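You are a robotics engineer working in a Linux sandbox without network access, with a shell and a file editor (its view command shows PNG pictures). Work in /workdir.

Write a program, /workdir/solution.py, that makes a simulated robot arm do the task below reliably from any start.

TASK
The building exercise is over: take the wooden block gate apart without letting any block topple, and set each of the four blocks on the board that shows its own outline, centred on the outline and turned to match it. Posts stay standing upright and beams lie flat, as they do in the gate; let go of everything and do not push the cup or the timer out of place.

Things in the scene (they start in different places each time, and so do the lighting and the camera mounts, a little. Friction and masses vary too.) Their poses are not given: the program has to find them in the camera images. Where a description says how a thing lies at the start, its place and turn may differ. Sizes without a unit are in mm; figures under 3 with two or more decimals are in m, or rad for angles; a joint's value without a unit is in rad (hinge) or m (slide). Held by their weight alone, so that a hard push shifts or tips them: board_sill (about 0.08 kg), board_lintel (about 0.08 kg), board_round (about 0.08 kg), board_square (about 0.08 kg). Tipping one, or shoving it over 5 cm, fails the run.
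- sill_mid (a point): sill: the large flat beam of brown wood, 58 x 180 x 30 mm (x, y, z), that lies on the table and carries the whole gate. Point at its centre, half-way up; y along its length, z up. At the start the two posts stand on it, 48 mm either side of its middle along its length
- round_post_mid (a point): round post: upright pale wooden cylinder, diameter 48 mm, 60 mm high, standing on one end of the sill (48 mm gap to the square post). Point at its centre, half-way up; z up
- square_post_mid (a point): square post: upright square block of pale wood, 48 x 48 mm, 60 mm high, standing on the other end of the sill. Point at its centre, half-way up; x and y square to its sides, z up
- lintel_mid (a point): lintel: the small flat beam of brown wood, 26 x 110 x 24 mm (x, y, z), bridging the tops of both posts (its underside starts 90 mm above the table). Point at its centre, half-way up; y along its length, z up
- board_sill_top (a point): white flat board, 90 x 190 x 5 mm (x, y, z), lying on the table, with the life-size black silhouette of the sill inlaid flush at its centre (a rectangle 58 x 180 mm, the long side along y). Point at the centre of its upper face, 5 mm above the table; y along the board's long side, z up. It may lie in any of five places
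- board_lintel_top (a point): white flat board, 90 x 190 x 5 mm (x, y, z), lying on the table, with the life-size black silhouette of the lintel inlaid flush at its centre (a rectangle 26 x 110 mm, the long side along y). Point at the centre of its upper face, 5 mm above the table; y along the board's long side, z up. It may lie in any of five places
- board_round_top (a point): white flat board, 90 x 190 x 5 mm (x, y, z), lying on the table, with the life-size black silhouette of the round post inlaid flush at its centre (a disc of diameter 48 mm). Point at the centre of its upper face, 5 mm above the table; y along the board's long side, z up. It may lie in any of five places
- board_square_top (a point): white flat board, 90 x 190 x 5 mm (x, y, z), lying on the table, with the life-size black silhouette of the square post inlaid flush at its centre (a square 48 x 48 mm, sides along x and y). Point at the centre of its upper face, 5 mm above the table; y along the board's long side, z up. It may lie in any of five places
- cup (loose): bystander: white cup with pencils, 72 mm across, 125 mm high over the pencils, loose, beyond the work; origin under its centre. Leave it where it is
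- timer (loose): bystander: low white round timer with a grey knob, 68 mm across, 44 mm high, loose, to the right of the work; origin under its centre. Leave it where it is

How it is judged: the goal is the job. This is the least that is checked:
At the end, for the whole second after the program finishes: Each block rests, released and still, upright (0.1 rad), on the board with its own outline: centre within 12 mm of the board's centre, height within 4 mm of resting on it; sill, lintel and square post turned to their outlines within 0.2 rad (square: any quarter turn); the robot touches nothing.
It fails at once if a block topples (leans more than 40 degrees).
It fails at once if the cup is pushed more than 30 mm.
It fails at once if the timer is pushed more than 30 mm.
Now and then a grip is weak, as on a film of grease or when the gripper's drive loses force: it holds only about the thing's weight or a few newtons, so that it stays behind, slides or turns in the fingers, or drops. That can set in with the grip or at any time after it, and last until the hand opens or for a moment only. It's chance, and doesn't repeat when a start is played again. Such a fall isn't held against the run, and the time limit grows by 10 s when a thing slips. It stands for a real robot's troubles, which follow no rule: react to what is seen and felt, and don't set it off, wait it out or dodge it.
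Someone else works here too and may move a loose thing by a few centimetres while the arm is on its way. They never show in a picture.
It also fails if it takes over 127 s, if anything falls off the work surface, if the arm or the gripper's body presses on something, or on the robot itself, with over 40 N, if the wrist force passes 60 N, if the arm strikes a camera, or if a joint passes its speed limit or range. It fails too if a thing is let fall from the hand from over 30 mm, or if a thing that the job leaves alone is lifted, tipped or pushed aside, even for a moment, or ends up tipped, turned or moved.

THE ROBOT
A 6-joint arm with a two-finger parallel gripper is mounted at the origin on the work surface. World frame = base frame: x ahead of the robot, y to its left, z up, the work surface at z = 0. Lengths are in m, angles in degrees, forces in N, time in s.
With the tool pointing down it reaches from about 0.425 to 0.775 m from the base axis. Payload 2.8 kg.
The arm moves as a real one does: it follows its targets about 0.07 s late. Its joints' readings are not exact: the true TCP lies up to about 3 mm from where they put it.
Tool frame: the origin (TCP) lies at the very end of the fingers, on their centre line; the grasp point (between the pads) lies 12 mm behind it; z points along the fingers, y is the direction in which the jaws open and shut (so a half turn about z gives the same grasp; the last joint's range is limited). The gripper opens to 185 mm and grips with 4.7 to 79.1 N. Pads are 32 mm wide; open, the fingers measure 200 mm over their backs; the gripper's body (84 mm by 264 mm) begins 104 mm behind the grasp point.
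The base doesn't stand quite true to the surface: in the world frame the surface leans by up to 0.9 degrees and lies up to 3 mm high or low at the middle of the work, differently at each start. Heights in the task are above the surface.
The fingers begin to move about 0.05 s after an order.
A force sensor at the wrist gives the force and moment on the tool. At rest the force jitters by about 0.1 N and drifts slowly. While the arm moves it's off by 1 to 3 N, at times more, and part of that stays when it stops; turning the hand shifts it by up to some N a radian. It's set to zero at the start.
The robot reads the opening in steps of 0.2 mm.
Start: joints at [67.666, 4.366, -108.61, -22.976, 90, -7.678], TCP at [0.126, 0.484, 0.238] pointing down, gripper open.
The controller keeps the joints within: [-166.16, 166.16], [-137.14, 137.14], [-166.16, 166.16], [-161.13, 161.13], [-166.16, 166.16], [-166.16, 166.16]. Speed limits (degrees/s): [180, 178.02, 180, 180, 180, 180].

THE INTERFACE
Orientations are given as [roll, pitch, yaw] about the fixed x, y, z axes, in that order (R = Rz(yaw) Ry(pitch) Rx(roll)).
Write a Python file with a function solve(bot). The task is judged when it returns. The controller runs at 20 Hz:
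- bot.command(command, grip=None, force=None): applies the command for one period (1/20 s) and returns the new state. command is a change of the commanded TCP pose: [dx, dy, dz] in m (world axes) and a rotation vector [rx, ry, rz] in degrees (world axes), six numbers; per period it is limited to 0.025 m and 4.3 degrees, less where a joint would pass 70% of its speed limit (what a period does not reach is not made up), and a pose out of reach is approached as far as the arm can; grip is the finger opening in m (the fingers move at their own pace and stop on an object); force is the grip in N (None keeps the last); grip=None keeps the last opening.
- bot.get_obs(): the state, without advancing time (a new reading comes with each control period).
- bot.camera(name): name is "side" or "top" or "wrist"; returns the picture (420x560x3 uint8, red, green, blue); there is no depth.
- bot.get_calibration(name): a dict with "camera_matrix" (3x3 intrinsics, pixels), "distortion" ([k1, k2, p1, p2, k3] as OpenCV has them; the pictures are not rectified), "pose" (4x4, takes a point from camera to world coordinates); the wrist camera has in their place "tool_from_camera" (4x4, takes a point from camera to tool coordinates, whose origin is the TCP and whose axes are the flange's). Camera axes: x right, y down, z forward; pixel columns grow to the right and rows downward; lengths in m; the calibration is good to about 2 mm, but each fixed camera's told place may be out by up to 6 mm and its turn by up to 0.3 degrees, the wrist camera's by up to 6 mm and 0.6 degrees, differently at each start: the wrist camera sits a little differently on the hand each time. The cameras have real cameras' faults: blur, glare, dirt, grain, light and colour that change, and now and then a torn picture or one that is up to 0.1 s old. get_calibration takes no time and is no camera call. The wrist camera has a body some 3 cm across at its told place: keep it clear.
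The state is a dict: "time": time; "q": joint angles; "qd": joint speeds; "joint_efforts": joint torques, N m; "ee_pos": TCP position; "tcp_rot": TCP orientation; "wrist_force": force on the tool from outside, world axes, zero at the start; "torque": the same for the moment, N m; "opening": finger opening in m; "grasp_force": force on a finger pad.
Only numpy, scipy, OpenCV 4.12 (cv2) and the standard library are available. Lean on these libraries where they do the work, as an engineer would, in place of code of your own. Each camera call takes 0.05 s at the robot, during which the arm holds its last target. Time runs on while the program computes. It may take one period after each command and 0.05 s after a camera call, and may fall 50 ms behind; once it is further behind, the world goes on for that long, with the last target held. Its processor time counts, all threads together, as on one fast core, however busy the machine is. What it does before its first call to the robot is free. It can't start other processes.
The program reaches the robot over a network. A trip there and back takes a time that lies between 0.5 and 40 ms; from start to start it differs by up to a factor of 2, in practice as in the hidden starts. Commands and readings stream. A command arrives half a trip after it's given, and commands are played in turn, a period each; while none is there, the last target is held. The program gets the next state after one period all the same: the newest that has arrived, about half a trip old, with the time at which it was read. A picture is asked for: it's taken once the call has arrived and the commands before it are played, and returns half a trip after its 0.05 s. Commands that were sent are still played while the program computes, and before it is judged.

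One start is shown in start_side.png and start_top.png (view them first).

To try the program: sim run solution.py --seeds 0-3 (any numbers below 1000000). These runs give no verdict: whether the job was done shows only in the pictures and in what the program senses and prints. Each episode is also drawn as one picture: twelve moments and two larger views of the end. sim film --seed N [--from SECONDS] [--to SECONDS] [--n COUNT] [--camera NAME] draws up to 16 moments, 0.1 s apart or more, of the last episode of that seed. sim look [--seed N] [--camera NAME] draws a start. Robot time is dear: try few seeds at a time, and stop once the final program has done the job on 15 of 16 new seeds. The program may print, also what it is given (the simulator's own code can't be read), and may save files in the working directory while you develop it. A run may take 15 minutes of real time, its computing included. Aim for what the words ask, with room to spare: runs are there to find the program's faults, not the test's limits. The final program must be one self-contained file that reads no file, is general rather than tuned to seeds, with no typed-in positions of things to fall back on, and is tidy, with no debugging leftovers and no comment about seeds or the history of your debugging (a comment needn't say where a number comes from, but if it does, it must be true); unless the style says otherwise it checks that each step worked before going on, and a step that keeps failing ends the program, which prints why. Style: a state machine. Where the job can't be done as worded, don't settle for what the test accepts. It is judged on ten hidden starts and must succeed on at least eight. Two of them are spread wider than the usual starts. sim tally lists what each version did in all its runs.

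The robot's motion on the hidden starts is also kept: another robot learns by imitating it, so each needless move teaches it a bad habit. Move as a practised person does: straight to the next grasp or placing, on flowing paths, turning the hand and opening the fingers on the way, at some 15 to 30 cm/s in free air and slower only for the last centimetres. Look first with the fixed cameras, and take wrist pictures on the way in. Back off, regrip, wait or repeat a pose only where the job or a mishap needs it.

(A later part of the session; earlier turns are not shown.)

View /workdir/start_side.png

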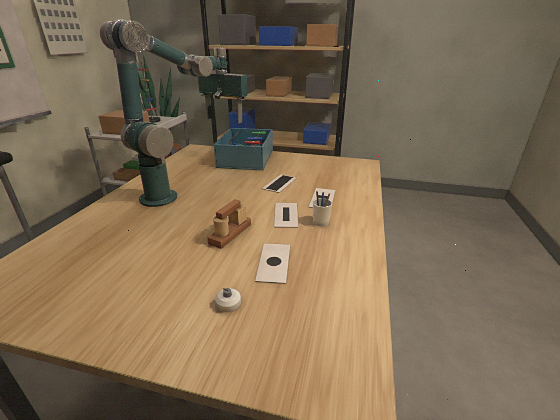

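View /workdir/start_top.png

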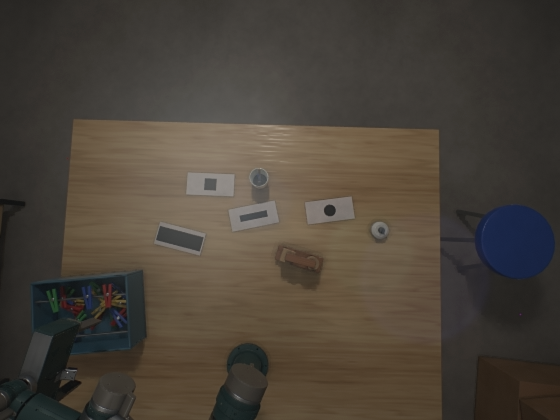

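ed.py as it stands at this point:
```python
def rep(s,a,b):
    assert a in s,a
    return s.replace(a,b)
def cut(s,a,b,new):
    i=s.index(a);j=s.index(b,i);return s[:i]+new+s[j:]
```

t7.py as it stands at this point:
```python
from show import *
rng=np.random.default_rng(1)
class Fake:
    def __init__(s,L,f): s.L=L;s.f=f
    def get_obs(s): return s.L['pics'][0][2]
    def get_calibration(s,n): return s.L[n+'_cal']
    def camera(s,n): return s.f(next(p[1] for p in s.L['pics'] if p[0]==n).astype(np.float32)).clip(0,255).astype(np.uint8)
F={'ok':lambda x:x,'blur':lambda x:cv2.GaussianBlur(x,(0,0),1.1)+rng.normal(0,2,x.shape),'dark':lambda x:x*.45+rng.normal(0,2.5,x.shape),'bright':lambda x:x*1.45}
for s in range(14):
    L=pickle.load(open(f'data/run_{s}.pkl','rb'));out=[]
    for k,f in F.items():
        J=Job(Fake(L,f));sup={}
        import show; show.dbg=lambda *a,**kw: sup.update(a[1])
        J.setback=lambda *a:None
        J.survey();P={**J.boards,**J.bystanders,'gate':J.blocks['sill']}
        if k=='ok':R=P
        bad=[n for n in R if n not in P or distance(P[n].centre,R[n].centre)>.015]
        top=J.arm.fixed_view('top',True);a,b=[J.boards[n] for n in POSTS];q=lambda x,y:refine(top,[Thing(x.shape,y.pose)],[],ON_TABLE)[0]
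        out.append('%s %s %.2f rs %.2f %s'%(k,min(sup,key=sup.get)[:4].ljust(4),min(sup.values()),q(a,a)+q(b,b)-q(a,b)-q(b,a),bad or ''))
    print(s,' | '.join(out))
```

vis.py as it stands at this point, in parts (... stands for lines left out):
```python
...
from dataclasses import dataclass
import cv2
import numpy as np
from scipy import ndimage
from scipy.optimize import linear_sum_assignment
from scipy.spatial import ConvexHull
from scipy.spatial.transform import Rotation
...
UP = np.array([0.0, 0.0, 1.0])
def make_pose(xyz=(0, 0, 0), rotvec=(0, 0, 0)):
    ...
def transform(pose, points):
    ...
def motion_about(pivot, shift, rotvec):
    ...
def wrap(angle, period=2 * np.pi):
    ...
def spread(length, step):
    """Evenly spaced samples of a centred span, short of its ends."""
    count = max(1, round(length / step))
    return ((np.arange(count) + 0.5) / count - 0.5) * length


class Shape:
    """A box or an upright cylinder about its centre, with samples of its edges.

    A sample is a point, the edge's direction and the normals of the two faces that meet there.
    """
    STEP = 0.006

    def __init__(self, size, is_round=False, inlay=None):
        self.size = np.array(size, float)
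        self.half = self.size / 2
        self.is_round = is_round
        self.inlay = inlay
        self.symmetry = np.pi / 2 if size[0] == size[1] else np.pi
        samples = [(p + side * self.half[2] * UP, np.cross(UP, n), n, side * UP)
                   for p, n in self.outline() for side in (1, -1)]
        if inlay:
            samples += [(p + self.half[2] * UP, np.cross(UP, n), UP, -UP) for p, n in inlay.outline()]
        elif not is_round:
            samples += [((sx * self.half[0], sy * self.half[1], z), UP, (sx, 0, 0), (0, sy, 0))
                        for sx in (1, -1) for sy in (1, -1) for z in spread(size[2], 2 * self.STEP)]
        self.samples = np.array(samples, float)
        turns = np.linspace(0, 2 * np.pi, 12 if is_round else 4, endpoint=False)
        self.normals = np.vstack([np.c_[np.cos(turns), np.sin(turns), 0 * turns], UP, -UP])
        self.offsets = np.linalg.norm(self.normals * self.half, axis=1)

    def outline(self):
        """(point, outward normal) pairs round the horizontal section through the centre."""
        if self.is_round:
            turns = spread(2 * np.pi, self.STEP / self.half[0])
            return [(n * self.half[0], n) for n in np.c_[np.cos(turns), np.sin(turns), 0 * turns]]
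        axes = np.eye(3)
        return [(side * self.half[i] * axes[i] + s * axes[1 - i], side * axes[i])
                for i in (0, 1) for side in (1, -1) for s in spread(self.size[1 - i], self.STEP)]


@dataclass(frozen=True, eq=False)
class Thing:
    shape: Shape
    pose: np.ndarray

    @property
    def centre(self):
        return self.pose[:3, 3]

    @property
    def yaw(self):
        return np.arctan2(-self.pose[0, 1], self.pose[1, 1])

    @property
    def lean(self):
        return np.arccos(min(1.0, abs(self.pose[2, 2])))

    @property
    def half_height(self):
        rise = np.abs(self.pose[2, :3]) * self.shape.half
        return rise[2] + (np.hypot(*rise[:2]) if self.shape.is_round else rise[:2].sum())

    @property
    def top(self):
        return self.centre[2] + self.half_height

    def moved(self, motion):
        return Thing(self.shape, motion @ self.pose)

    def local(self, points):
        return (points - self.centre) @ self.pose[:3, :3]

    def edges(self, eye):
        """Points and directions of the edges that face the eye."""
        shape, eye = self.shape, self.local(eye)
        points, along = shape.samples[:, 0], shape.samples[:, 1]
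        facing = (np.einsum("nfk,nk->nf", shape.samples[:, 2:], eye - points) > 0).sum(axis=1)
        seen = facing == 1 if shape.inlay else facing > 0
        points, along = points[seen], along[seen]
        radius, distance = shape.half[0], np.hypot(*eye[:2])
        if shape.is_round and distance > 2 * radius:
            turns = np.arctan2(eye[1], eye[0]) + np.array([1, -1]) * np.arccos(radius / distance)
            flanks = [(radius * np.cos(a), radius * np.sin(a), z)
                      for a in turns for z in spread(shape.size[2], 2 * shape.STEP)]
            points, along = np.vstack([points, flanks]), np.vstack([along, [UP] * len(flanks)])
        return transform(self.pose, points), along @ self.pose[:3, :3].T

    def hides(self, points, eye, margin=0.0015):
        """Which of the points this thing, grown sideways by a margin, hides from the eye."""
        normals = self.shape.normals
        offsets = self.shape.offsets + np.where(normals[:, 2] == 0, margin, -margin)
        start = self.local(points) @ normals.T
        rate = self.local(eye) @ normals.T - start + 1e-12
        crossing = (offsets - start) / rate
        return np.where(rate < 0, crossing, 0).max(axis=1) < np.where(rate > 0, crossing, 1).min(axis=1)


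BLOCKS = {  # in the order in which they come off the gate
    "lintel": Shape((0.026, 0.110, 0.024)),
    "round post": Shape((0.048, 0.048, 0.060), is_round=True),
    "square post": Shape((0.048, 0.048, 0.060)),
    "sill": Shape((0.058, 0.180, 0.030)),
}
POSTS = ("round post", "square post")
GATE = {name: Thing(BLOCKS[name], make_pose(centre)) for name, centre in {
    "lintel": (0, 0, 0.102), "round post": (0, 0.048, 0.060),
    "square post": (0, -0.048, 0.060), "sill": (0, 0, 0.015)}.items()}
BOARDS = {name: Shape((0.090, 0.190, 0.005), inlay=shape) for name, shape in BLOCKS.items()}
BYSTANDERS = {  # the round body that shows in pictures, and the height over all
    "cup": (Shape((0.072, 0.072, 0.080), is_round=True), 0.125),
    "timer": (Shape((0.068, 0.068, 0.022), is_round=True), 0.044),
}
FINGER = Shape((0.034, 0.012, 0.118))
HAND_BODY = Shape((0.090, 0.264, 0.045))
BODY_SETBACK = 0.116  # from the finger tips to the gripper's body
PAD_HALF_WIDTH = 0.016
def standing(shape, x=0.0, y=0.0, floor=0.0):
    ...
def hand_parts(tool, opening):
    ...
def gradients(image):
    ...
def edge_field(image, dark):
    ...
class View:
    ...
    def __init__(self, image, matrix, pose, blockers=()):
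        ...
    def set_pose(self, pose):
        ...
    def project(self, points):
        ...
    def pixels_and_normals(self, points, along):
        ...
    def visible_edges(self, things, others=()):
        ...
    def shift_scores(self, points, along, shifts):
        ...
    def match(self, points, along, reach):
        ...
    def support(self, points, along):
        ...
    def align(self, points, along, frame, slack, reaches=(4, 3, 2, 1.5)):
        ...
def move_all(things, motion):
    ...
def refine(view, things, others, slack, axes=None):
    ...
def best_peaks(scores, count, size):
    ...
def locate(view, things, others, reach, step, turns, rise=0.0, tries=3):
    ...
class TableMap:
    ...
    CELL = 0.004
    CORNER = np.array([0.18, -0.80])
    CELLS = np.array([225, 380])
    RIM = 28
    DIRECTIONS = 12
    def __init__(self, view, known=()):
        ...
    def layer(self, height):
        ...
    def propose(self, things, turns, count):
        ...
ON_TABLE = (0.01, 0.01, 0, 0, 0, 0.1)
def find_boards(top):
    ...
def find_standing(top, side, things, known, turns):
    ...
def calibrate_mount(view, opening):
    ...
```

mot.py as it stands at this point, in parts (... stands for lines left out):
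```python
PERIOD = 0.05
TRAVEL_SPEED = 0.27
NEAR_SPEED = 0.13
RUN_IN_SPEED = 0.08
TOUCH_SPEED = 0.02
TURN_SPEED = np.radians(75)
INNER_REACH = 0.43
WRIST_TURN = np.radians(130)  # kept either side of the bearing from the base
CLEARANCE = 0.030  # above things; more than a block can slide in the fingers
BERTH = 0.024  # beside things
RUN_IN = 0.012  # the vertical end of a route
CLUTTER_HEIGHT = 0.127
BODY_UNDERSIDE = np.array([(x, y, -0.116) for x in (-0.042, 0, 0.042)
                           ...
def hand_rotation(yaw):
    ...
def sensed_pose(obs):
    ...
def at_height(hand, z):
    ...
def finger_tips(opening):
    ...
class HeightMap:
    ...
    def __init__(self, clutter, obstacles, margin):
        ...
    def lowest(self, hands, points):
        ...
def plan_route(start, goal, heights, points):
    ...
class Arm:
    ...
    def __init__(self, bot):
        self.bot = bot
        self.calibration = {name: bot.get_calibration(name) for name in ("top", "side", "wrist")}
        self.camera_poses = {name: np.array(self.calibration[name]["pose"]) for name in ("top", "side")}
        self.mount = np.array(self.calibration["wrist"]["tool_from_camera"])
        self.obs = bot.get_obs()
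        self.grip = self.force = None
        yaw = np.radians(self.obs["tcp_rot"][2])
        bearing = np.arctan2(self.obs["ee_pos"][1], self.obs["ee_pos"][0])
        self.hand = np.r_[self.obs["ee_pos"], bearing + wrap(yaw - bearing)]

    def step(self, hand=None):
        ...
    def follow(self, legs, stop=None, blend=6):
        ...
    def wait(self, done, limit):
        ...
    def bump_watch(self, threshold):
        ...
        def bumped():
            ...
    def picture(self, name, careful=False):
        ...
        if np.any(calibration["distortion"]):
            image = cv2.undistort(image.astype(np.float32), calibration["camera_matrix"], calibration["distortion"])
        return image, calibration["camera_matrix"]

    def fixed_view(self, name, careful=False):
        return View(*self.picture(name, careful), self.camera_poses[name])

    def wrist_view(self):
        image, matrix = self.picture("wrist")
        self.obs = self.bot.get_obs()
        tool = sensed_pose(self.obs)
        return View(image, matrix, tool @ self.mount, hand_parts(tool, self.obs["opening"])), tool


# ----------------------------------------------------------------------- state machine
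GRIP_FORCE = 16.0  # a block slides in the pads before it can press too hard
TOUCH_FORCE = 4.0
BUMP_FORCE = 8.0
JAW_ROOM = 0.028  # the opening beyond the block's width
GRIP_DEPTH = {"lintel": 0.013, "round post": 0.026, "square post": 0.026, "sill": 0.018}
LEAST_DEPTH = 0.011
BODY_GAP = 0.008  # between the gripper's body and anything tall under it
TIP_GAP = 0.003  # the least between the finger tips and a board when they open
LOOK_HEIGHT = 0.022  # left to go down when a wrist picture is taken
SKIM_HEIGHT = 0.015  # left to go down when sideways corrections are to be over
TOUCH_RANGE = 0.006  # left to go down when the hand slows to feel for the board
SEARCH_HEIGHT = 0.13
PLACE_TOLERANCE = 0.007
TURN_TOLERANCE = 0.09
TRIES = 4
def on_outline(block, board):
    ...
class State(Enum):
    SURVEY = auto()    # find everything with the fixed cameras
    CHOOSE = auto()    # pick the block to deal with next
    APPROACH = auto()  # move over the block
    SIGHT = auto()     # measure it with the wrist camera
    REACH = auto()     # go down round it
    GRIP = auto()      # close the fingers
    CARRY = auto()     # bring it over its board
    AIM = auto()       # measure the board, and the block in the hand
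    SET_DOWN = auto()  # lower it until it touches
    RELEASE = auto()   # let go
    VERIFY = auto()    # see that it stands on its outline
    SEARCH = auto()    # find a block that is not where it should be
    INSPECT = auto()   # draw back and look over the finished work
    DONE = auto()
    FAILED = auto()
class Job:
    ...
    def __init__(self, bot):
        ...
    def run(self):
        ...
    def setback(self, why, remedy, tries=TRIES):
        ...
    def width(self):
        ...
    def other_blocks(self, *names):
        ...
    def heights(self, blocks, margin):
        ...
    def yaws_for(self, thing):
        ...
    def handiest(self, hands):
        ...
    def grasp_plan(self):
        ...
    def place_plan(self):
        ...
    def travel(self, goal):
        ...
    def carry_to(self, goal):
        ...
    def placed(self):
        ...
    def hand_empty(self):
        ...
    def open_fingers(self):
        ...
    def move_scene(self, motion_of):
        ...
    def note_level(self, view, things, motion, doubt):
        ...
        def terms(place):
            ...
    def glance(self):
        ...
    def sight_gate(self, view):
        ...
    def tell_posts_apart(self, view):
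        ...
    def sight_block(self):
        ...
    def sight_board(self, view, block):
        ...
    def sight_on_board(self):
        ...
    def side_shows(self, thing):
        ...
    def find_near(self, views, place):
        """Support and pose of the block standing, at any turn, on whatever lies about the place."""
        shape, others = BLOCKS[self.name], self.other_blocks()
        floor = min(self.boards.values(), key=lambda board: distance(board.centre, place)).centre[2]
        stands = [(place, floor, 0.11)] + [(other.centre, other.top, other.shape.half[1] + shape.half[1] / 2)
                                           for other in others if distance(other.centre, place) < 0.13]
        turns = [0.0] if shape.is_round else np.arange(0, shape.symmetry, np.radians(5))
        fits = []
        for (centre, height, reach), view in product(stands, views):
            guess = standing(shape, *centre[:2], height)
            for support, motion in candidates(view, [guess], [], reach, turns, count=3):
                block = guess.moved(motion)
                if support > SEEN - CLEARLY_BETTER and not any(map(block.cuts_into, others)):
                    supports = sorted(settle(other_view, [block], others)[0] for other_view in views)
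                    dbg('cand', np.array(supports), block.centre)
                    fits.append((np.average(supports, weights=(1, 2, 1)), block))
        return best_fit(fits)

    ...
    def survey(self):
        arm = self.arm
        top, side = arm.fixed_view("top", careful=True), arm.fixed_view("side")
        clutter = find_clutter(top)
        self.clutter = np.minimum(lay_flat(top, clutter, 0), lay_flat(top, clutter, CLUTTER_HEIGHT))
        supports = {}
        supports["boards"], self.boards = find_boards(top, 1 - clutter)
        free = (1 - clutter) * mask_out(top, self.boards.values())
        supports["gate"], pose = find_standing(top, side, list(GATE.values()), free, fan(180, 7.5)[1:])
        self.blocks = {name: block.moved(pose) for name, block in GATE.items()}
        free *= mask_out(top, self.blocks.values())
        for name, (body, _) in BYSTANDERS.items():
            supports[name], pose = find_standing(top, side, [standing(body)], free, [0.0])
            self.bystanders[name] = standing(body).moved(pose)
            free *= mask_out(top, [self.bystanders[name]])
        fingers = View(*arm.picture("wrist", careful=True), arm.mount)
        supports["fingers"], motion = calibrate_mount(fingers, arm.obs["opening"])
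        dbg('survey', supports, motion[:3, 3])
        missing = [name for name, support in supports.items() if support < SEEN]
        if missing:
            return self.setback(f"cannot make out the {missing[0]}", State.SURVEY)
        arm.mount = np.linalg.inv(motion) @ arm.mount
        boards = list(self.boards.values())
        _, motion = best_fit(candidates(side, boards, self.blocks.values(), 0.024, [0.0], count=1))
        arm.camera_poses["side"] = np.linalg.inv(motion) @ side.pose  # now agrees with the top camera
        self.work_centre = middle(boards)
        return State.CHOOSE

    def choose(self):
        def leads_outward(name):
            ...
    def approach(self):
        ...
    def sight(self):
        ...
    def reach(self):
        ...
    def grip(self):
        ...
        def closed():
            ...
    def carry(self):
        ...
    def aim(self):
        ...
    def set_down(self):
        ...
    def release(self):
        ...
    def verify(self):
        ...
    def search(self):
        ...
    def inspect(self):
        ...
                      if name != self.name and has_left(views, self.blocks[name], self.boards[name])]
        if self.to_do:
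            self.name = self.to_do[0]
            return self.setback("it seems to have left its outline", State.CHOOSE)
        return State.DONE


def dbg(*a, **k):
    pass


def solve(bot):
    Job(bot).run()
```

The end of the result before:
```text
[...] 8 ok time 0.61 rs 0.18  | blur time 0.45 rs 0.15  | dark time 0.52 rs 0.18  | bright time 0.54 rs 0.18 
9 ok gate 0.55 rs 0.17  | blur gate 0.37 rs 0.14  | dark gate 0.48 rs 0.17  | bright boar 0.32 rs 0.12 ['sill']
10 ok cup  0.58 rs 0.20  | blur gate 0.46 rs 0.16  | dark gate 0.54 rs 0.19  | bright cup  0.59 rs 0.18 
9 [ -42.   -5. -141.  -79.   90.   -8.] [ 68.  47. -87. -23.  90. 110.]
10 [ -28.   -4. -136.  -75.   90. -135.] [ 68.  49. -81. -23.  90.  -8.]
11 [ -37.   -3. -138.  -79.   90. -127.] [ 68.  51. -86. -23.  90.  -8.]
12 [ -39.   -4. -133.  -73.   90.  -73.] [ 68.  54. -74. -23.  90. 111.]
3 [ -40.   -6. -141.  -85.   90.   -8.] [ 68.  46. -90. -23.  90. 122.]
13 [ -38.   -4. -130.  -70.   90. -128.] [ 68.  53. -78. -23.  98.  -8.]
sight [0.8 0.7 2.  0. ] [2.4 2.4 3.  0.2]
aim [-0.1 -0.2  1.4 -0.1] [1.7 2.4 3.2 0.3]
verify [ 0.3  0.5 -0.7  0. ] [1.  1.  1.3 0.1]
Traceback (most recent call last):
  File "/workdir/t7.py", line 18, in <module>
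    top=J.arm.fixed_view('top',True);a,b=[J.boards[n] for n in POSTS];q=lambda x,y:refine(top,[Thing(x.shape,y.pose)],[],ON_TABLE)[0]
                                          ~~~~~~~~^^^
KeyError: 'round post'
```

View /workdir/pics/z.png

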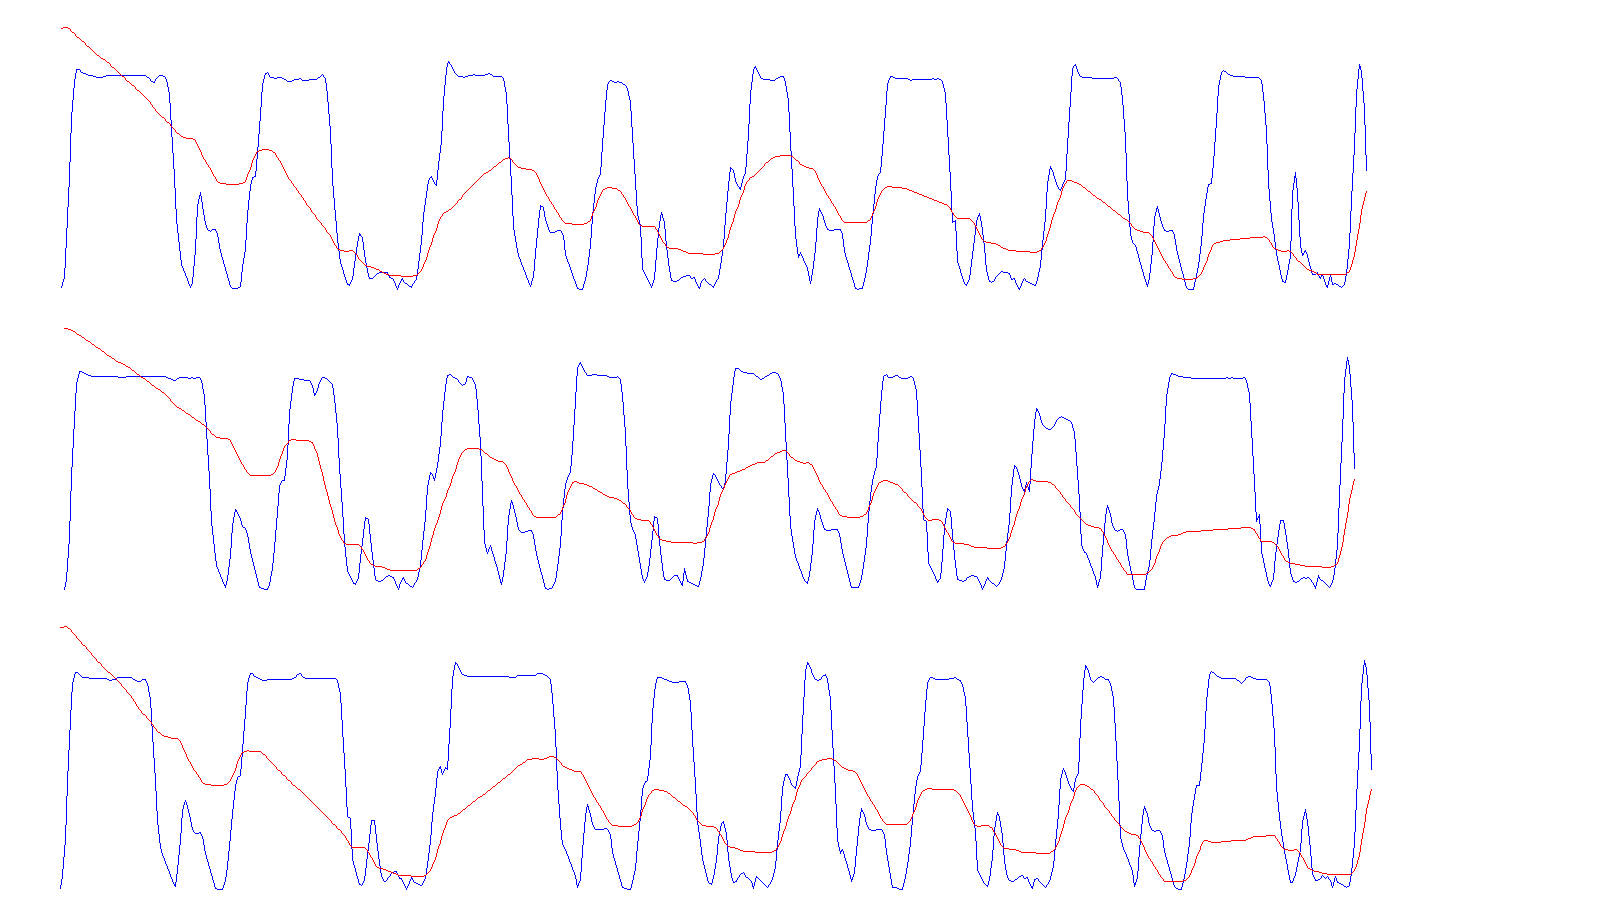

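```bash
cd /workdir; python3 - <<'E'
from ed import *
s=open('vis.py').read()
s=rep(s,"fan(90, 7.5)[1:], 3)","fan(90, 7.5)[1:], 6)")
s=rep(s,"Shape((0.072, 0.072, 0.080)","Shape((0.070, 0.070, 0.078)")
s=rep(s,"def find_boards(top, mask)","def find_boards(top, side, mask)")
s=cut(s,"    fits = [[fit(board, pose) for pose in places]","    _, chosen",'''    fits = [[fit(board, pose) for pose in places[:len(boards) + 1]] for board in boards]
    fits = [[(0.75 * support + 0.25 * track(side, [board.moved(pose)], [], reach=0.02, degrees=0)[0], pose)
             for support, pose in row] for board, row in zip(boards, fits)]
''') if 0 else s.replace("def find_boards(top, side, mask)","def find_boards(top, mask)")
open('vis.py','w').write(s)
s=open('mot.py').read()
s=cut(s,"        for name, (body, _) in BYSTANDERS.items():","        fingers = View(",'''        unfound = {name: standing(body) for name, (body, _) in BYSTANDERS.items()}
        while unfound:  # the two look alike from above, so the better fit claims its place first
            fits = {name: find_standing(top, side, [body], free, [0.0]) for name, body in unfound.items()}
            name = max(fits, key=lambda key: fits[key][0])
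            supports[name], pose = fits[name]
            self.bystanders[name] = unfound.pop(name).moved(pose)
            free *= mask_out(top, [self.bystanders[name]])
''')
s=rep(s,"supports.items() if support < SEEN]","supports.items() if support < GLIMPSED]")
s=rep(s,"support > SEEN - CLEARLY_BETTER and","support > GLIMPSED and")
s=cut(s,'        yaw = np.radians(self.obs["tcp_rot"][2])',"    def step(",'''        self.hand = self.sensed_hand()  # the target

    def sensed_hand(self):
        place, yaw = self.obs["ee_pos"], np.radians(self.obs["tcp_rot"][2])
        bearing = np.arctan2(place[1], place[0])
        return np.r_[place, bearing + wrap(yaw - bearing)]

''')
s=rep(s,'''    def wrist_view(self):
''','''    def wrist_view(self):
        """The wrist camera's view and the tool's pose, at the end of a move."""
''')
s=rep(s,"        tool = sensed_pose(self.obs)\n","""        if (np.abs(self.sensed_hand() - self.hand) > (0.005, 0.005, 0.007, 0.03)).any():
            self.hand = self.sensed_hand()  # the controller cut a step short, and does not make it up
        tool = sensed_pose(self.obs)
""")
open('mot.py','w').write(s)
s=open('vis.py').read()
s=rep(s,"SEEN = 0.4  # the least support at which a fit is believed\nSURE = 0.58  # the least at which it overturns what was expected\nCERTAIN = 0.75  # support that needs no search for a better fit\nCLEARLY_BETTER = 0.1  # in support\n",
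"""# Grades of a fit's support, the share of its edges that a picture bears out.
GLIMPSED = 0.3  # worth a closer look
SEEN = 0.4  # believed
SURE = 0.58  # overturns what was expected
CERTAIN = 0.75  # needs no search for a better fit
CLEARLY_BETTER = 0.1

""")
s=rep(s,"blind * 0.8 * SEEN","blind * GLIMPSED")
open('vis.py','w').write(s)
E
sed -i "s/x\*1.45/x*1.3/; s/^        top=J.arm/        if not J.boards: out.append('NONE');continue\n        top=J.arm/" t7.py;  OPENBLAS_NUM_THREADS=1 python3 t7.py
cat > build.sh <<'E'
cat vis.py mot.py | python3 -c "
import sys,re
s=sys.stdin.read().replace('def dbg(*a, **k):\n    pass\n\n\n','')
print(''.join(l for l in s.splitlines(True) if 'dbg(' not in l),end='')" > solution.py
E
sh build.sh; cat solution.py | sed -n '1,600p' | awk 'length>120{print "LONG",NR}'; sed -n '520,$p' solution.py
```

```text
0 ok gate 0.60 rs 0.17  | blur gate 0.43 rs 0.16  | dark gate 0.52 rs 0.18  | bright gate 0.59 rs 0.17 
1 ok cup  0.58 rs 0.17  | blur cup  0.47 rs 0.12  | dark cup  0.52 rs 0.18  | bright cup  0.40 rs 0.17 ['timer', 'cup']
2 ok cup  0.60 rs 0.17  | blur gate 0.47 rs 0.13  | dark cup  0.57 rs 0.18  | bright cup  0.59 rs 0.17 
3 ok cup  0.58 rs 0.17  | blur cup  0.42 rs 0.15  | dark cup  0.52 rs 0.17  | bright cup  0.57 rs 0.17 
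4 ok gate 0.57 rs 0.18  | blur gate 0.47 rs 0.15  | dark gate 0.50 rs 0.18  | bright time 0.57 rs 0.18 
5 ok time 0.58 rs 0.18  | blur time 0.53 rs 0.15  | dark time 0.55 rs 0.18  | bright time 0.57 rs 0.18 
6 ok time 0.66 rs 0.18  | blur cup  0.49 rs 0.15  | dark time 0.58 rs 0.18  | bright time 0.66 rs 0.18 
7 ok cup  0.60 rs 0.18  | blur cup  0.41 rs 0.14  | dark cup  0.53 rs 0.17  | bright cup  0.59 rs 0.17 
8 ok time 0.61 rs 0.18  | blur time 0.45 rs 0.15  | dark time 0.52 rs 0.18  | bright time 0.57 rs 0.18 
9 ok gate 0.55 rs 0.17  | blur gate 0.37 rs 0.14  | dark gate 0.48 rs 0.17  | bright boar 0.44 rs 0.15 
10 ok cup  0.57 rs 0.20  | blur gate 0.46 rs 0.16  | dark gate 0.54 rs 0.19  | bright cup  0.57 rs 0.19 
11 ok gate 0.52 rs 0.17  | blur time 0.39 rs 0.13  | dark time 0.45 rs 0.16  | bright time 0.42 rs 0.14 
12 ok gate 0.63 rs 0.17  | blur gate 0.49 rs 0.15  | dark gate 0.57 rs 0.17  | bright gate 0.63 rs 0.17 
13 ok cup  0.61 rs 0.18  | blur gate 0.49 rs 0.16  | dark cup  0.57 rs 0.19  | bright cup  0.62 rs 0.18 
    def layer(self, height):
        """Edge strength on the plane at that height, one map for each direction."""
        if height not in self.layers:
            flat = lay_flat(self.view, self.view.image, height)
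            maps = Edges(flat, flat).sharp * lay_flat(self.view, self.mask, height)
            self.layers[height] = maps - np.roll(maps, DIRECTIONS // 2, axis=0)
        return self.layers[height]

    def propose(self, things, turns, count):
        """The likeliest poses of a group that is given standing at the origin, best first."""
        above = View(np.zeros((16, 16, 3)), np.array([[1, 0, 8], [0, 1, 8], [0, 0, 1]]),
                     make_pose((0, 0, 100), (np.pi, 0, 0)))
        points, along = above.visible_edges(things)
        rows, columns = GRID_SIZE - 2 * self.RIM
        layers = [self.layer(height) for height in points[:, 2].round(3)]
        scores = np.zeros((len(turns), rows, columns), np.float32)
        for score, turn in zip(scores, turns):
            cells = (transform(make_pose(rotvec=turn * UP), points) / CELL).round().astype(int) + self.RIM
            ways = direction_index(-np.arctan2(along[:, 1], along[:, 0]) - turn)
            for layer, (i, j, _), way in zip(layers, cells.tolist(), ways):
                score += layer[way][i:i + rows, j:j + columns]
        return [make_pose((*(GRID_CORNER + (cell + self.RIM) * CELL), 0),
                          turns[scores[:, cell[0], cell[1]].argmax()] * UP)
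                for cell in best_peaks(scores.max(axis=0), count, 21)]


def find_clutter(top):
    """An image that is 1 on broad dark areas without the colour of wood: the crate, the floor."""
    red, green, blue = cv2.split(cv2.log(cv2.GaussianBlur(top.image, (0, 0), 1.2) + 3))
    coolness = (green + blue) / 2 - red
    table_red, table_coolness = (np.median(lay_flat(top, image, 0)[::4, ::4]) for image in (red, coolness))
    mask = np.uint8((coolness > table_coolness + 0.2) & (red < table_red - 0.2))
    outlines, _ = cv2.findContours(mask, cv2.RETR_LIST, cv2.CHAIN_APPROX_SIMPLE)
    broad = [outline for outline in outlines if cv2.contourArea(outline) > 3000]
    return cv2.dilate(cv2.drawContours(np.zeros_like(red), broad, -1, 1, cv2.FILLED), np.ones((5, 5)))


def find_boards(top, mask):
    """The least support among the boards, and each board by the name of its block."""
    table = TableMap(top, mask)
    boards = [standing(shape) for shape in BOARDS.values()]

    def fit(board, pose):
        support, motion = refine(top, [board.moved(pose)], [], ON_TABLE)
        return support, motion @ pose

    proposed = [fit(board, pose) for board in boards for pose in table.propose([board], fan(90, 7.5)[1:], 6)]
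    places = []
    for _, pose in sorted(proposed, key=lambda item: -item[0]):
        if not any(boards[0].moved(pose).cuts_into(boards[0].moved(place)) for place in places):
            places.append(pose)
    if len(places) < len(boards):
        return 0.0, {}
    fits = [[fit(board, pose) for pose in places] for board in boards]
    _, chosen = linear_sum_assignment([[support for support, _ in row] for row in fits], maximize=True)
    supports, poses = zip(*(row[k] for row, k in zip(fits, chosen)))
    return min(supports), {name: board.moved(pose) for name, board, pose in zip(BOARDS, boards, poses)}


def find_standing(top, side, things, mask, turns):
    """Support and pose of a group that stands somewhere on the table, by both fixed cameras."""
    fits = []
    near_turns = fan(5, 5) if len(turns) > 1 else turns
    for pose in TableMap(top, mask).propose(things, turns, 4):
        from_top, motion = best_fit(candidates(top, move_all(things, pose), [], 0.012, near_turns, count=1))
        pose = motion @ pose
        from_side, _ = best_fit(candidates(side, move_all(things, pose), [], 0.028, near_turns, count=1))
        fits.append(((from_top + from_side) / 2, pose))
    return best_fit(fits)


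def calibrate_mount(view, opening):
    """Support and motion that lay the pads' outlines on a wrist picture posed in the tool frame."""
    points, along = [], []
    for y in (-opening / 2, opening / 2):
        tip, flank = spread(1.7 * PAD_HALF_WIDTH, 0.002), spread(0.036, 0.002) - 0.020
        points += [(x, y, PAD_END) for x in tip] + [(-PAD_HALF_WIDTH, y, PAD_END + z) for z in flank]
        along += [(1, 0, 0)] * len(tip) + [(0, 0, 1)] * len(flank)
    points, along = np.array(points), np.array(along, float)
    shifts = np.mgrid[-6:7, -6:7, -6:7].reshape(3, -1).T * 0.0015
    rough = make_pose(shifts[view.shift_scores(view.edges.sharp, points, along, shifts).argmax()])
    motion = view.align(transform(rough, points), along, view.eye, [0.006] * 3 + [0.008] * 3) @ rough
    return view.support(transform(motion, points), along), motion


# ------------------------------------------------------------------------------ motion
# A hand position is (x, y, z, yaw): the TCP and the turn about the vertical, fingers down.

PERIOD = 0.05
TRAVEL_SPEED = 0.27
NEAR_SPEED = 0.13
RUN_IN_SPEED = 0.08
TOUCH_SPEED = 0.02
TURN_SPEED = np.radians(75)
INNER_REACH = 0.43
WRIST_TURN = np.radians(130)  # kept either side of the bearing from the base
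CLEARANCE = 0.030  # above things; more than a block can slide in the fingers
BERTH = 0.024  # beside things
RUN_IN = 0.012  # the vertical end of a route
CLUTTER_HEIGHT = 0.127
BODY_UNDERSIDE = np.array([(x, y, -0.116) for x in (-0.042, 0, 0.042)
                           for y in np.linspace(-0.132, 0.132, 9)])


def hand_rotation(yaw):
    return Rotation.from_euler("z", yaw) * Rotation.from_euler("x", np.pi)


def sensed_pose(obs):
    return make_pose(obs["ee_pos"], Rotation.from_euler("xyz", obs["tcp_rot"], degrees=True).as_rotvec())


def at_height(hand, z):
    return np.r_[hand[:2], z, hand[3:]]


def finger_tips(opening):
    return np.array([(x, side * (opening / 2 + back), 0) for x in (-PAD_HALF_WIDTH, 0, PAD_HALF_WIDTH)
                     for side in (1, -1) for back in (0, 0.008)])


class HeightMap:
    """How high things reach over each cell of the grid, each grown sideways by a margin."""

    def __init__(self, clutter, obstacles, margin):
        self.grid = clutter * np.float32(CLUTTER_HEIGHT)
        for thing in sorted(obstacles, key=lambda thing: thing.top):
            cells = ((thing.points[:, :2] - GRID_CORNER) / CELL).round().astype(np.int32)
            cv2.fillConvexPoly(self.grid, cv2.convexHull(cells[:, ::-1].copy()), thing.top)
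        across = 2 * round(margin / CELL) + 1
        self.grid = cv2.dilate(self.grid, cv2.getStructuringElement(cv2.MORPH_ELLIPSE, (across, across)))

    def lowest(self, hands, points):
        """For each hand position, the TCP height at which one of the tool-frame points first touches."""
        hands = np.atleast_2d(hands)
        offsets = points @ hand_rotation(hands[:, 3:]).as_matrix().transpose(0, 2, 1)
        cells = ((hands[:, None, :2] + offsets[..., :2] - GRID_CORNER) / CELL).round().astype(int)
        cells = cells.clip(0, GRID_SIZE - 1)
        return (self.grid[cells[..., 0], cells[..., 1]] - offsets[..., 2]).max(axis=1)


def plan_route(start, goal, heights, points):
    """Legs (hand position, speed) of a short, low way that keeps the tool-frame points clear.

    It lifts off vertically, bows to the side where that saves a climb, and is taut in height.
    """
    share = np.linspace(0, 1, 31)
    chord = goal[:2] - start[:2]
    routes = []
    for bow in (0, 0.1, -0.1, 0.2, -0.2):
        way = start + share[:, None] * (goal - start)
        way[:, :2] += bow * np.sin(np.pi * share)[:, None] * (-chord[1], chord[0])
        radius = np.hypot(*way[:, :2].T)
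        allowed = radius.clip(min(INNER_REACH, *radius[[0, -1]]), max(0.7, *radius[[0, -1]]))
        way[:, :2] *= (allowed / radius)[:, None]
        need = heights.lowest(way, points) + CLEARANCE
        need[[0, -1]] = np.maximum(need[[0, -1]], (start[2], goal[2] + RUN_IN))
        corners = np.sort(ConvexHull(np.c_[np.r_[share, 0, 1], np.r_[need, -1, -1]]).vertices)[:-2]
        way[:, 2] = np.interp(share, share[corners], need[corners])
        length = np.linalg.norm(np.diff(np.vstack([start, way, goal])[:, :3], axis=0), axis=1).sum()
        routes.append((length + way[:, 2].mean(), way))
    way = min(routes, key=lambda route: route[0])[1]
    return [(way[0], NEAR_SPEED), *((hand, TRAVEL_SPEED) for hand in way[1:]),
            (at_height(goal, goal[2] + RUN_IN), TRAVEL_SPEED), (goal, RUN_IN_SPEED)]


class Arm:
    """Smooth motion, the gripper and the cameras."""

    def __init__(self, bot):
        self.bot = bot
        self.calibration = {name: bot.get_calibration(name) for name in ("top", "side", "wrist")}
        self.camera_poses = {name: np.array(self.calibration[name]["pose"]) for name in ("top", "side")}
        self.mount = np.array(self.calibration["wrist"]["tool_from_camera"])
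        self.obs = bot.get_obs()
        self.grip = self.force = None
        self.hand = self.sensed_hand()  # the target

    def sensed_hand(self):
        place, yaw = self.obs["ee_pos"], np.radians(self.obs["tcp_rot"][2])
        bearing = np.arctan2(place[1], place[0])
        return np.r_[place, bearing + wrap(yaw - bearing)]

    def step(self, hand=None):
        """One control period, towards that hand position or holding still."""
        hand = self.hand if hand is None else hand
        *shift, turn = hand - self.hand
        self.obs = self.bot.command([*shift, 0.0, 0.0, np.degrees(turn)], grip=self.grip, force=self.force)
        self.hand = hand

    def follow(self, legs, stop=None, blend=6):
        """Pass through the legs (hand position, speed), rounding the corners. False if stop() ends it."""
        hands = np.array([self.hand] + [hand for hand, _ in legs])
        moves = np.diff(hands, axis=0)
        lasts = np.maximum(np.linalg.norm(moves[:, :3], axis=1) / [speed for _, speed in legs],
                           np.linalg.norm(moves[:, 3:], axis=1) / TURN_SPEED)
        times = np.r_[0, np.cumsum(lasts + 1e-6)]
        ticks = np.linspace(0, times[-1], 2 + int(times[-1] / PERIOD))
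        window = np.hanning(blend + 2)[1:-1]
        path = [np.convolve(np.pad(np.interp(ticks, times, axis), blend - 1, "edge"), window / window.sum(), "valid")
                for axis in hands.T]
        for hand in np.transpose(path)[1:]:
            self.step(hand)
            if stop and stop():
                return False
        return True

    def wait(self, done, limit):
        """Hold still until done() or for limit seconds. Returns whether it was done."""
        for _ in range(round(limit / PERIOD)):
            if done():
                return True
            self.step()
        return done()

    def bump_watch(self, threshold):
        """A test for a sudden upward push on the hand, which the sensor's slow errors do not trip."""
        recent = [self.obs["wrist_force"][2]]

        def bumped():
            recent.append(self.obs["wrist_force"][2])
            return recent[-1] - np.median(recent[-9:-1]) > threshold
        return bumped

    def picture(self, name, careful=False):
        """A picture and its camera matrix; if careful, the median of three, against grain and tears."""
        calibration, image = self.calibration[name], self.bot.camera(name)
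        if careful:
            second, third = self.bot.camera(name), self.bot.camera(name)
            image = image.clip(np.minimum(second, third), np.maximum(second, third))
        if np.any(calibration["distortion"]):
            image = cv2.undistort(image.astype(np.float32), calibration["camera_matrix"], calibration["distortion"])
        return image, calibration["camera_matrix"]

    def fixed_view(self, name, careful=False):
        return View(*self.picture(name, careful), self.camera_poses[name])

    def wrist_view(self):
        """The wrist camera's view and the tool's pose, at the end of a move."""
        image, matrix = self.picture("wrist")
        self.obs = self.bot.get_obs()
        if (np.abs(self.sensed_hand() - self.hand) > (0.005, 0.005, 0.007, 0.03)).any():
            self.hand = self.sensed_hand()  # the controller cut a step short, and does not make it up
        tool = sensed_pose(self.obs)
        return View(image, matrix, tool @ self.mount, hand_parts(tool, self.obs["opening"])), tool


# ----------------------------------------------------------------------- state machine

GRIP_FORCE = 16.0  # a block slides in the pads before it can press too hard
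TOUCH_FORCE = 4.0
BUMP_FORCE = 8.0
JAW_ROOM = 0.028  # the opening beyond the block's width
GRIP_DEPTH = {"lintel": 0.013, "round post": 0.026, "square post": 0.026, "sill": 0.018}
LEAST_DEPTH = 0.011
BODY_GAP = 0.008  # between the gripper's body and anything tall under it
TIP_GAP = 0.003  # the least between the finger tips and a board when they open
LOOK_HEIGHT = 0.022  # left to go down when a wrist picture is taken
SKIM_HEIGHT = 0.015  # left to go down when sideways corrections are to be over
TOUCH_RANGE = 0.006  # left to go down when the hand slows to feel for the board
SEARCH_HEIGHT = 0.13
PLACE_TOLERANCE = 0.007
TURN_TOLERANCE = 0.09
TRIES = 4


def on_outline(block, board):
    turn = 0 if block.shape.is_round else wrap(block.yaw - board.yaw, block.shape.symmetry)
    return distance(block.centre, board.centre) < PLACE_TOLERANCE and abs(turn) < TURN_TOLERANCE


class State(Enum):
    SURVEY = auto()    # find everything with the fixed cameras
    CHOOSE = auto()    # pick the block to deal with next
< truncated lines 289-427 >
...c_[[0.003, 0.01, 0.01]]])
        plane = np.linalg.lstsq(rows[:, :3], rows[:, 3], rcond=None)[0]
        self.move_scene(lambda thing: make_pose(terms(thing.centre) @ (plane - self.plane) * UP))
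        self.plane = plane
        sight_line = view.eye - place
        return move_all(things, make_pose((terms(place) @ plane - height) * sight_line / sight_line[2]))

    def glance(self):
        """Note from the top camera if someone has moved an empty board, the cup or the timer."""
        top = self.arm.fixed_view("top")
        for group, names in ((self.boards, self.to_do), (self.bystanders, BYSTANDERS)):
            for name in names:
                support, motion = track(top, [group[name]], self.blocks.values(), degrees=16)
                if support > SURE and np.linalg.norm(shift_of([group[name]], motion)) > MOVED / 2:
                    group[name] = group[name].moved(motion)

    def sight_gate(self, view):
        """Fit what is left of the gate as a whole. Returns whether it was seen."""
        things, first = [self.blocks[name] for name in self.in_gate], not self.levels
        support, motion = track(view, things, self.other_blocks(*self.in_gate), NEAR_TABLE)
        if support < SEEN:
            return False
        error = make_pose(shift_of(things, motion) * (1, 1, 0))
        if first and np.linalg.norm(error[:3, 3]) < MOVED:  # the survey's error, shared by all that it found
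            self.move_scene(lambda thing: error)
            self.arm.camera_poses = {name: error @ pose for name, pose in self.arm.camera_poses.items()}
        self.blocks.update(zip(self.in_gate, self.note_level(view, things, motion, 0.002 if first else 0.005)))
        if set(POSTS) <= set(self.in_gate):
            self.tell_posts_apart(view)
        return True

    def tell_posts_apart(self, view):
        posts = [self.blocks[name] for name in POSTS]
        swapped = [Thing(post.shape, other.pose) for post, other in zip(posts, posts[::-1])]
        for pair, sign in ((posts, 1), (swapped, -1)):
            self.posts_evidence += sign * refine(view, pair, self.other_blocks(*POSTS), ON_TABLE)[0]
        if self.posts_evidence < 0:
            self.posts_evidence *= -1
            self.blocks.update(zip(POSTS, swapped))
            if self.name in POSTS:
                self.name = POSTS[1 - POSTS.index(self.name)]

    def sight_block(self):
        """Fit the block in a wrist picture. Returns whether it was seen."""
        view, _ = self.arm.wrist_view()
        in_gate = self.name in self.in_gate
        seen = in_gate and len(self.in_gate) > 1 and self.sight_gate(view)
        block, others = self.blocks[self.name], self.other_blocks()
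        support, motion = track(view, [block], others, ON_TABLE if in_gate else NEAR_TABLE)
        if support > SEEN + seen * 2 * CLEARLY_BETTER and not any(map(block.moved(motion).cuts_into, others)):
            self.blocks[self.name], seen = block.moved(motion), True
        return seen

    def sight_board(self, view, block):
        """Fit the board, which the block partly hides. Returns whether it was seen."""
        board = self.boards[self.name]
        covered = block.shape.half[1] > 0.07  # too much of it to tell its height
        others = [block, *self.other_blocks(), *self.bystanders.values()]
        for toned in (view.for_boards(), view):
            support, motion = track(toned, [board], others, ON_TABLE if covered else NEAR_TABLE)
            if support > SEEN + CLEARLY_BETTER:
                fitted = [board.moved(motion)] if covered else self.note_level(view, [board], motion, 0.001)
                self.boards[self.name] = fitted[0]
                return True
        return False

    def sight_on_board(self):
        """Fit the board and the block on it in one wrist picture. Returns whether the block was seen."""
        view, _ = self.arm.wrist_view()
        self.sight_board(view, self.blocks[self.name])
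        block, board = self.blocks[self.name], self.boards[self.name]
        block = self.blocks[self.name] = standing(block.shape, *block.centre[:2], board.top, block.yaw)
        for toned in (view.for_wood(board), view):
            support, motion = track(toned, [block], [], reach=0.02, degrees=12)
            if support > (SEEN if on_outline(block.moved(motion), board) else SURE):
                self.blocks[self.name] = block.moved(motion)
                return True
        return False

    def side_shows(self, thing):
        """Whether the side camera shows the thing where it is thought to be: for unclear wrist pictures."""
        others = [*self.other_blocks(), *self.bystanders.values()]
        support, motion = settle(self.arm.fixed_view("side"), [thing], others)
        return support > SEEN + CLEARLY_BETTER and np.linalg.norm(shift_of([thing], motion)) < MOVED / 2

    def find_near(self, views, place):
        """Support and pose of the block standing, at any turn, on whatever lies about the place."""
        shape, others = BLOCKS[self.name], self.other_blocks()
        floor = min(self.boards.values(), key=lambda board: distance(board.centre, place)).centre[2]
        stands = [(place, floor, 0.11)] + [(other.centre, other.top, other.shape.half[1] + shape.half[1] / 2)
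                                           for other in others if distance(other.centre, place) < 0.13]
        turns = [0.0] if shape.is_round else np.arange(0, shape.symmetry, np.radians(5))
        fits = []
        for (centre, height, reach), view in product(stands, views):
            guess = standing(shape, *centre[:2], height)
            for support, motion in candidates(view, [guess], [], reach, turns, count=3):
                block = guess.moved(motion)
                if support > GLIMPSED and not any(map(block.cuts_into, others)):
                    supports = sorted(settle(other_view, [block], others)[0] for other_view in views)
                    fits.append((np.average(supports, weights=(1, 2, 1)), block))
        return best_fit(fits)

    # States

    def survey(self):
        arm = self.arm
        top, side = arm.fixed_view("top", careful=True), arm.fixed_view("side")
        clutter = find_clutter(top)
        self.clutter = np.minimum(lay_flat(top, clutter, 0), lay_flat(top, clutter, CLUTTER_HEIGHT))
        supports = {}
        supports["boards"], self.boards = find_boards(top, 1 - clutter)
        free = (1 - clutter) * mask_out(top, self.boards.values())
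        supports["gate"], pose = find_standing(top, side, list(GATE.values()), free, fan(180, 7.5)[1:])
        self.blocks = {name: block.moved(pose) for name, block in GATE.items()}
        free *= mask_out(top, self.blocks.values())
        unfound = {name: standing(body) for name, (body, _) in BYSTANDERS.items()}
        while unfound:  # the two look alike from above, so the better fit claims its place first
            fits = {name: find_standing(top, side, [body], free, [0.0]) for name, body in unfound.items()}
            name = max(fits, key=lambda key: fits[key][0])
            supports[name], pose = fits[name]
            self.bystanders[name] = unfound.pop(name).moved(pose)
            free *= mask_out(top, [self.bystanders[name]])
        fingers = View(*arm.picture("wrist", careful=True), arm.mount)
        supports["fingers"], motion = calibrate_mount(fingers, arm.obs["opening"])
        missing = [name for name, support in supports.items() if support < GLIMPSED]
        if missing:
            return self.setback(f"cannot make out the {missing[0]}", State.SURVEY)
        arm.mount = np.linalg.inv(motion) @ arm.mount
        boards = list(self.boards.values())
        _, motion = best_fit(candidates(side, boards, self.blocks.values(), 0.024, [0.0], count=1))
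        arm.camera_poses["side"] = np.linalg.inv(motion) @ side.pose  # now agrees with the top camera
        self.work_centre = middle(boards)
        return State.CHOOSE

    def choose(self):
        def leads_outward(name):
            way = (self.boards[name].centre - self.blocks[name].centre)[:2]
            return (self.blocks[name].centre - self.blocks["sill"].centre)[:2] @ way / np.linalg.norm(way)

        if not self.to_do:
            return State.INSPECT
        # Of the two posts, first the one that need not pass over the other.
        self.name = max(POSTS, key=leads_outward) if tuple(self.to_do[:2]) == POSTS else self.to_do[0]
        return State.APPROACH

    def approach(self):
        self.arm.grip, self.arm.force = self.width + JAW_ROOM, GRIP_FORCE
        self.travel(at_height(self.grasp_plan(), self.blocks[self.name].top + LOOK_HEIGHT))
        return State.SIGHT

    def sight(self):
        if not (self.sight_block() or self.sight_block() or self.side_shows(self.blocks[self.name])):
            return self.setback("not where it was expected", State.SEARCH)
        if distance(self.blocks[self.name].centre, self.arm.hand) > 2 * MOVED:
            return self.setback("it has been moved", State.APPROACH)
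        return State.VERIFY if self.placed() else State.REACH

    def reach(self):
        arm, hand = self.arm, self.grasp_plan()
        above = at_height(hand, self.blocks[self.name].top + SKIM_HEIGHT)
        if not arm.follow([(above, NEAR_SPEED), (hand, RUN_IN_SPEED)], arm.bump_watch(BUMP_FORCE), blend=4):
            return self.setback("the fingers met something on the way down", State.APPROACH)
        return State.GRIP

    def grip(self):
        arm, openings = self.arm, [self.arm.obs["opening"]]

        def closed():
            openings.append(arm.obs["opening"])
            pressing = arm.obs["grasp_force"] > GRIP_FORCE / 2
            stalled = len(openings) > 4 and openings[-4] - openings[-1] < 0.0005
            return self.hand_empty() or stalled or pressing and openings[-1] < self.width + 0.001

        arm.grip = 0.0
        arm.step()
        self.glance()
        arm.wait(closed, 1.0)
        if abs(arm.obs["opening"] - self.width) > 0.004:
            return self.setback("the fingers did not close on it squarely", State.SEARCH)
        if arm.obs["grasp_force"] < GRIP_FORCE / 2:
            self.open_fingers()
            return self.setback("the grip is weak", State.GRIP)
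        # The jaws have centred the block and squared it to themselves.
        tool, block = sensed_pose(arm.obs), self.blocks[self.name]
        x, _, z = transform(np.linalg.inv(tool), block.centre)
        self.held = Thing(block.shape, make_pose((x, 0, z), (np.pi, 0, 0)) @ make_pose(rotvec=np.pi / 2 * UP))
        if self.name in self.in_gate:
            self.in_gate.remove(self.name)
        return State.CARRY

    def carry(self):
        goal = self.place_plan()
        goal[2] += LOOK_HEIGHT
        # Stop short with a long block, which would hide the end of its board from the camera.
        goal[:3] -= hand_rotation(goal[3]).apply((max(0.0, self.held.shape.half[1] - 0.082), 0, 0))
        if not self.carry_to(goal):
            return self.setback("it slipped out of the fingers", State.SEARCH)
        return State.AIM

    def aim(self):
        arm, expected = self.arm, self.boards[self.name]
        for _ in range(2):
            view, tool = arm.wrist_view()
            if self.hand_empty():
                return self.setback("it slipped out of the fingers", State.SEARCH)
            if self.sight_board(view, self.held.moved(tool)):
                break
        else:
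            if distance(arm.hand, expected.centre) < MOVED or not self.side_shows(expected):
                self.carry_to(arm.hand + np.r_[CLEARANCE * (UP - tool[:3, 0]), 0])  # uncover the board
                return self.setback("cannot make out its board", State.AIM)
        if distance(self.boards[self.name].centre, expected.centre) > MOVED:
            return self.setback("its board has been moved", State.CARRY)
        support, _ = refine(view.for_wood(self.boards[self.name]), [self.held.moved(tool)], [], IN_HAND)
        self.seated = support > SEEN
        return State.SET_DOWN

    def set_down(self):
        arm, hand = self.arm, self.place_plan()
        lowest = max(hand[2] - 2 * TOUCH_RANGE, self.boards[self.name].top + TIP_GAP)
        slow_from = min(arm.hand[2], hand[2] + (TOUCH_RANGE if self.seated else SKIM_HEIGHT))
        legs = [(at_height(hand, slow_from), RUN_IN_SPEED), (at_height(hand, lowest - TIP_GAP), TOUCH_SPEED)]
        if distance(hand, arm.hand) > SKIM_HEIGHT:
            legs.insert(0, (at_height(hand, hand[2] + SKIM_HEIGHT), NEAR_SPEED))
        free_force, touched = arm.obs["wrist_force"][2], arm.bump_watch(TOUCH_FORCE)
        # A weak grip lets the block slide up the pads unfelt, so going all the way down counts too.
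        all_the_way = arm.follow(legs, lambda: touched() or self.hand_empty(), blend=4)
        arm.step()
        if self.hand_empty():
            return self.setback("it slipped out of the fingers", State.SEARCH)
        if not all_the_way and arm.obs["wrist_force"][2] < free_force + TOUCH_FORCE / 2:
            return self.setback("it does not rest on its board yet", State.SET_DOWN)
        # Stop pressing, or the opening fingers would sink and drag the board.
        arm.step(at_height(arm.hand, max(arm.obs["ee_pos"][2], lowest)))
        return State.RELEASE

    def release(self):
        if not self.open_fingers():
            return self.setback("the fingers do not open", State.RELEASE)
        return State.VERIFY

    def verify(self):
        for _ in range(2):
            if (self.sight_on_board() or self.side_shows(self.blocks[self.name])) and self.placed():
                self.to_do.remove(self.name)
                return State.CHOOSE
        return self.setback("not seen on its outline", State.APPROACH)

    def search(self):
        arm = self.arm
        self.open_fingers()
        if self.name in self.in_gate:
            self.in_gate.remove(self.name)
        place = self.blocks[self.name].centre
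        arm.follow([(at_height(arm.hand, max(arm.hand[2], SEARCH_HEIGHT)), TRAVEL_SPEED)])
        arm.wait(lambda: np.abs(arm.obs["qd"]).max() < 1, 0.5)
        views = arm.wrist_view()[0], arm.fixed_view("top"), arm.fixed_view("side")
        support, block = self.find_near(views, place)
        if support < SEEN + CLEARLY_BETTER:
            return self.setback("cannot find it standing upright", State.SEARCH)
        self.blocks[self.name] = block
        return State.APPROACH

    def inspect(self):
        arm = self.arm
        arm.follow([(at_height(arm.hand, self.blocks[self.name].top + 2 * CLEARANCE), TRAVEL_SPEED)])
        views = arm.fixed_view("top"), arm.fixed_view("side")
        self.to_do = [name for name in BLOCKS
                      if name != self.name and has_left(views, self.blocks[name], self.boards[name])]
        if self.to_do:
            self.name = self.to_do[0]
            return self.setback("it seems to have left its outline", State.CHOOSE)
        return State.DONE


def solve(bot):
    Job(bot).run()
```

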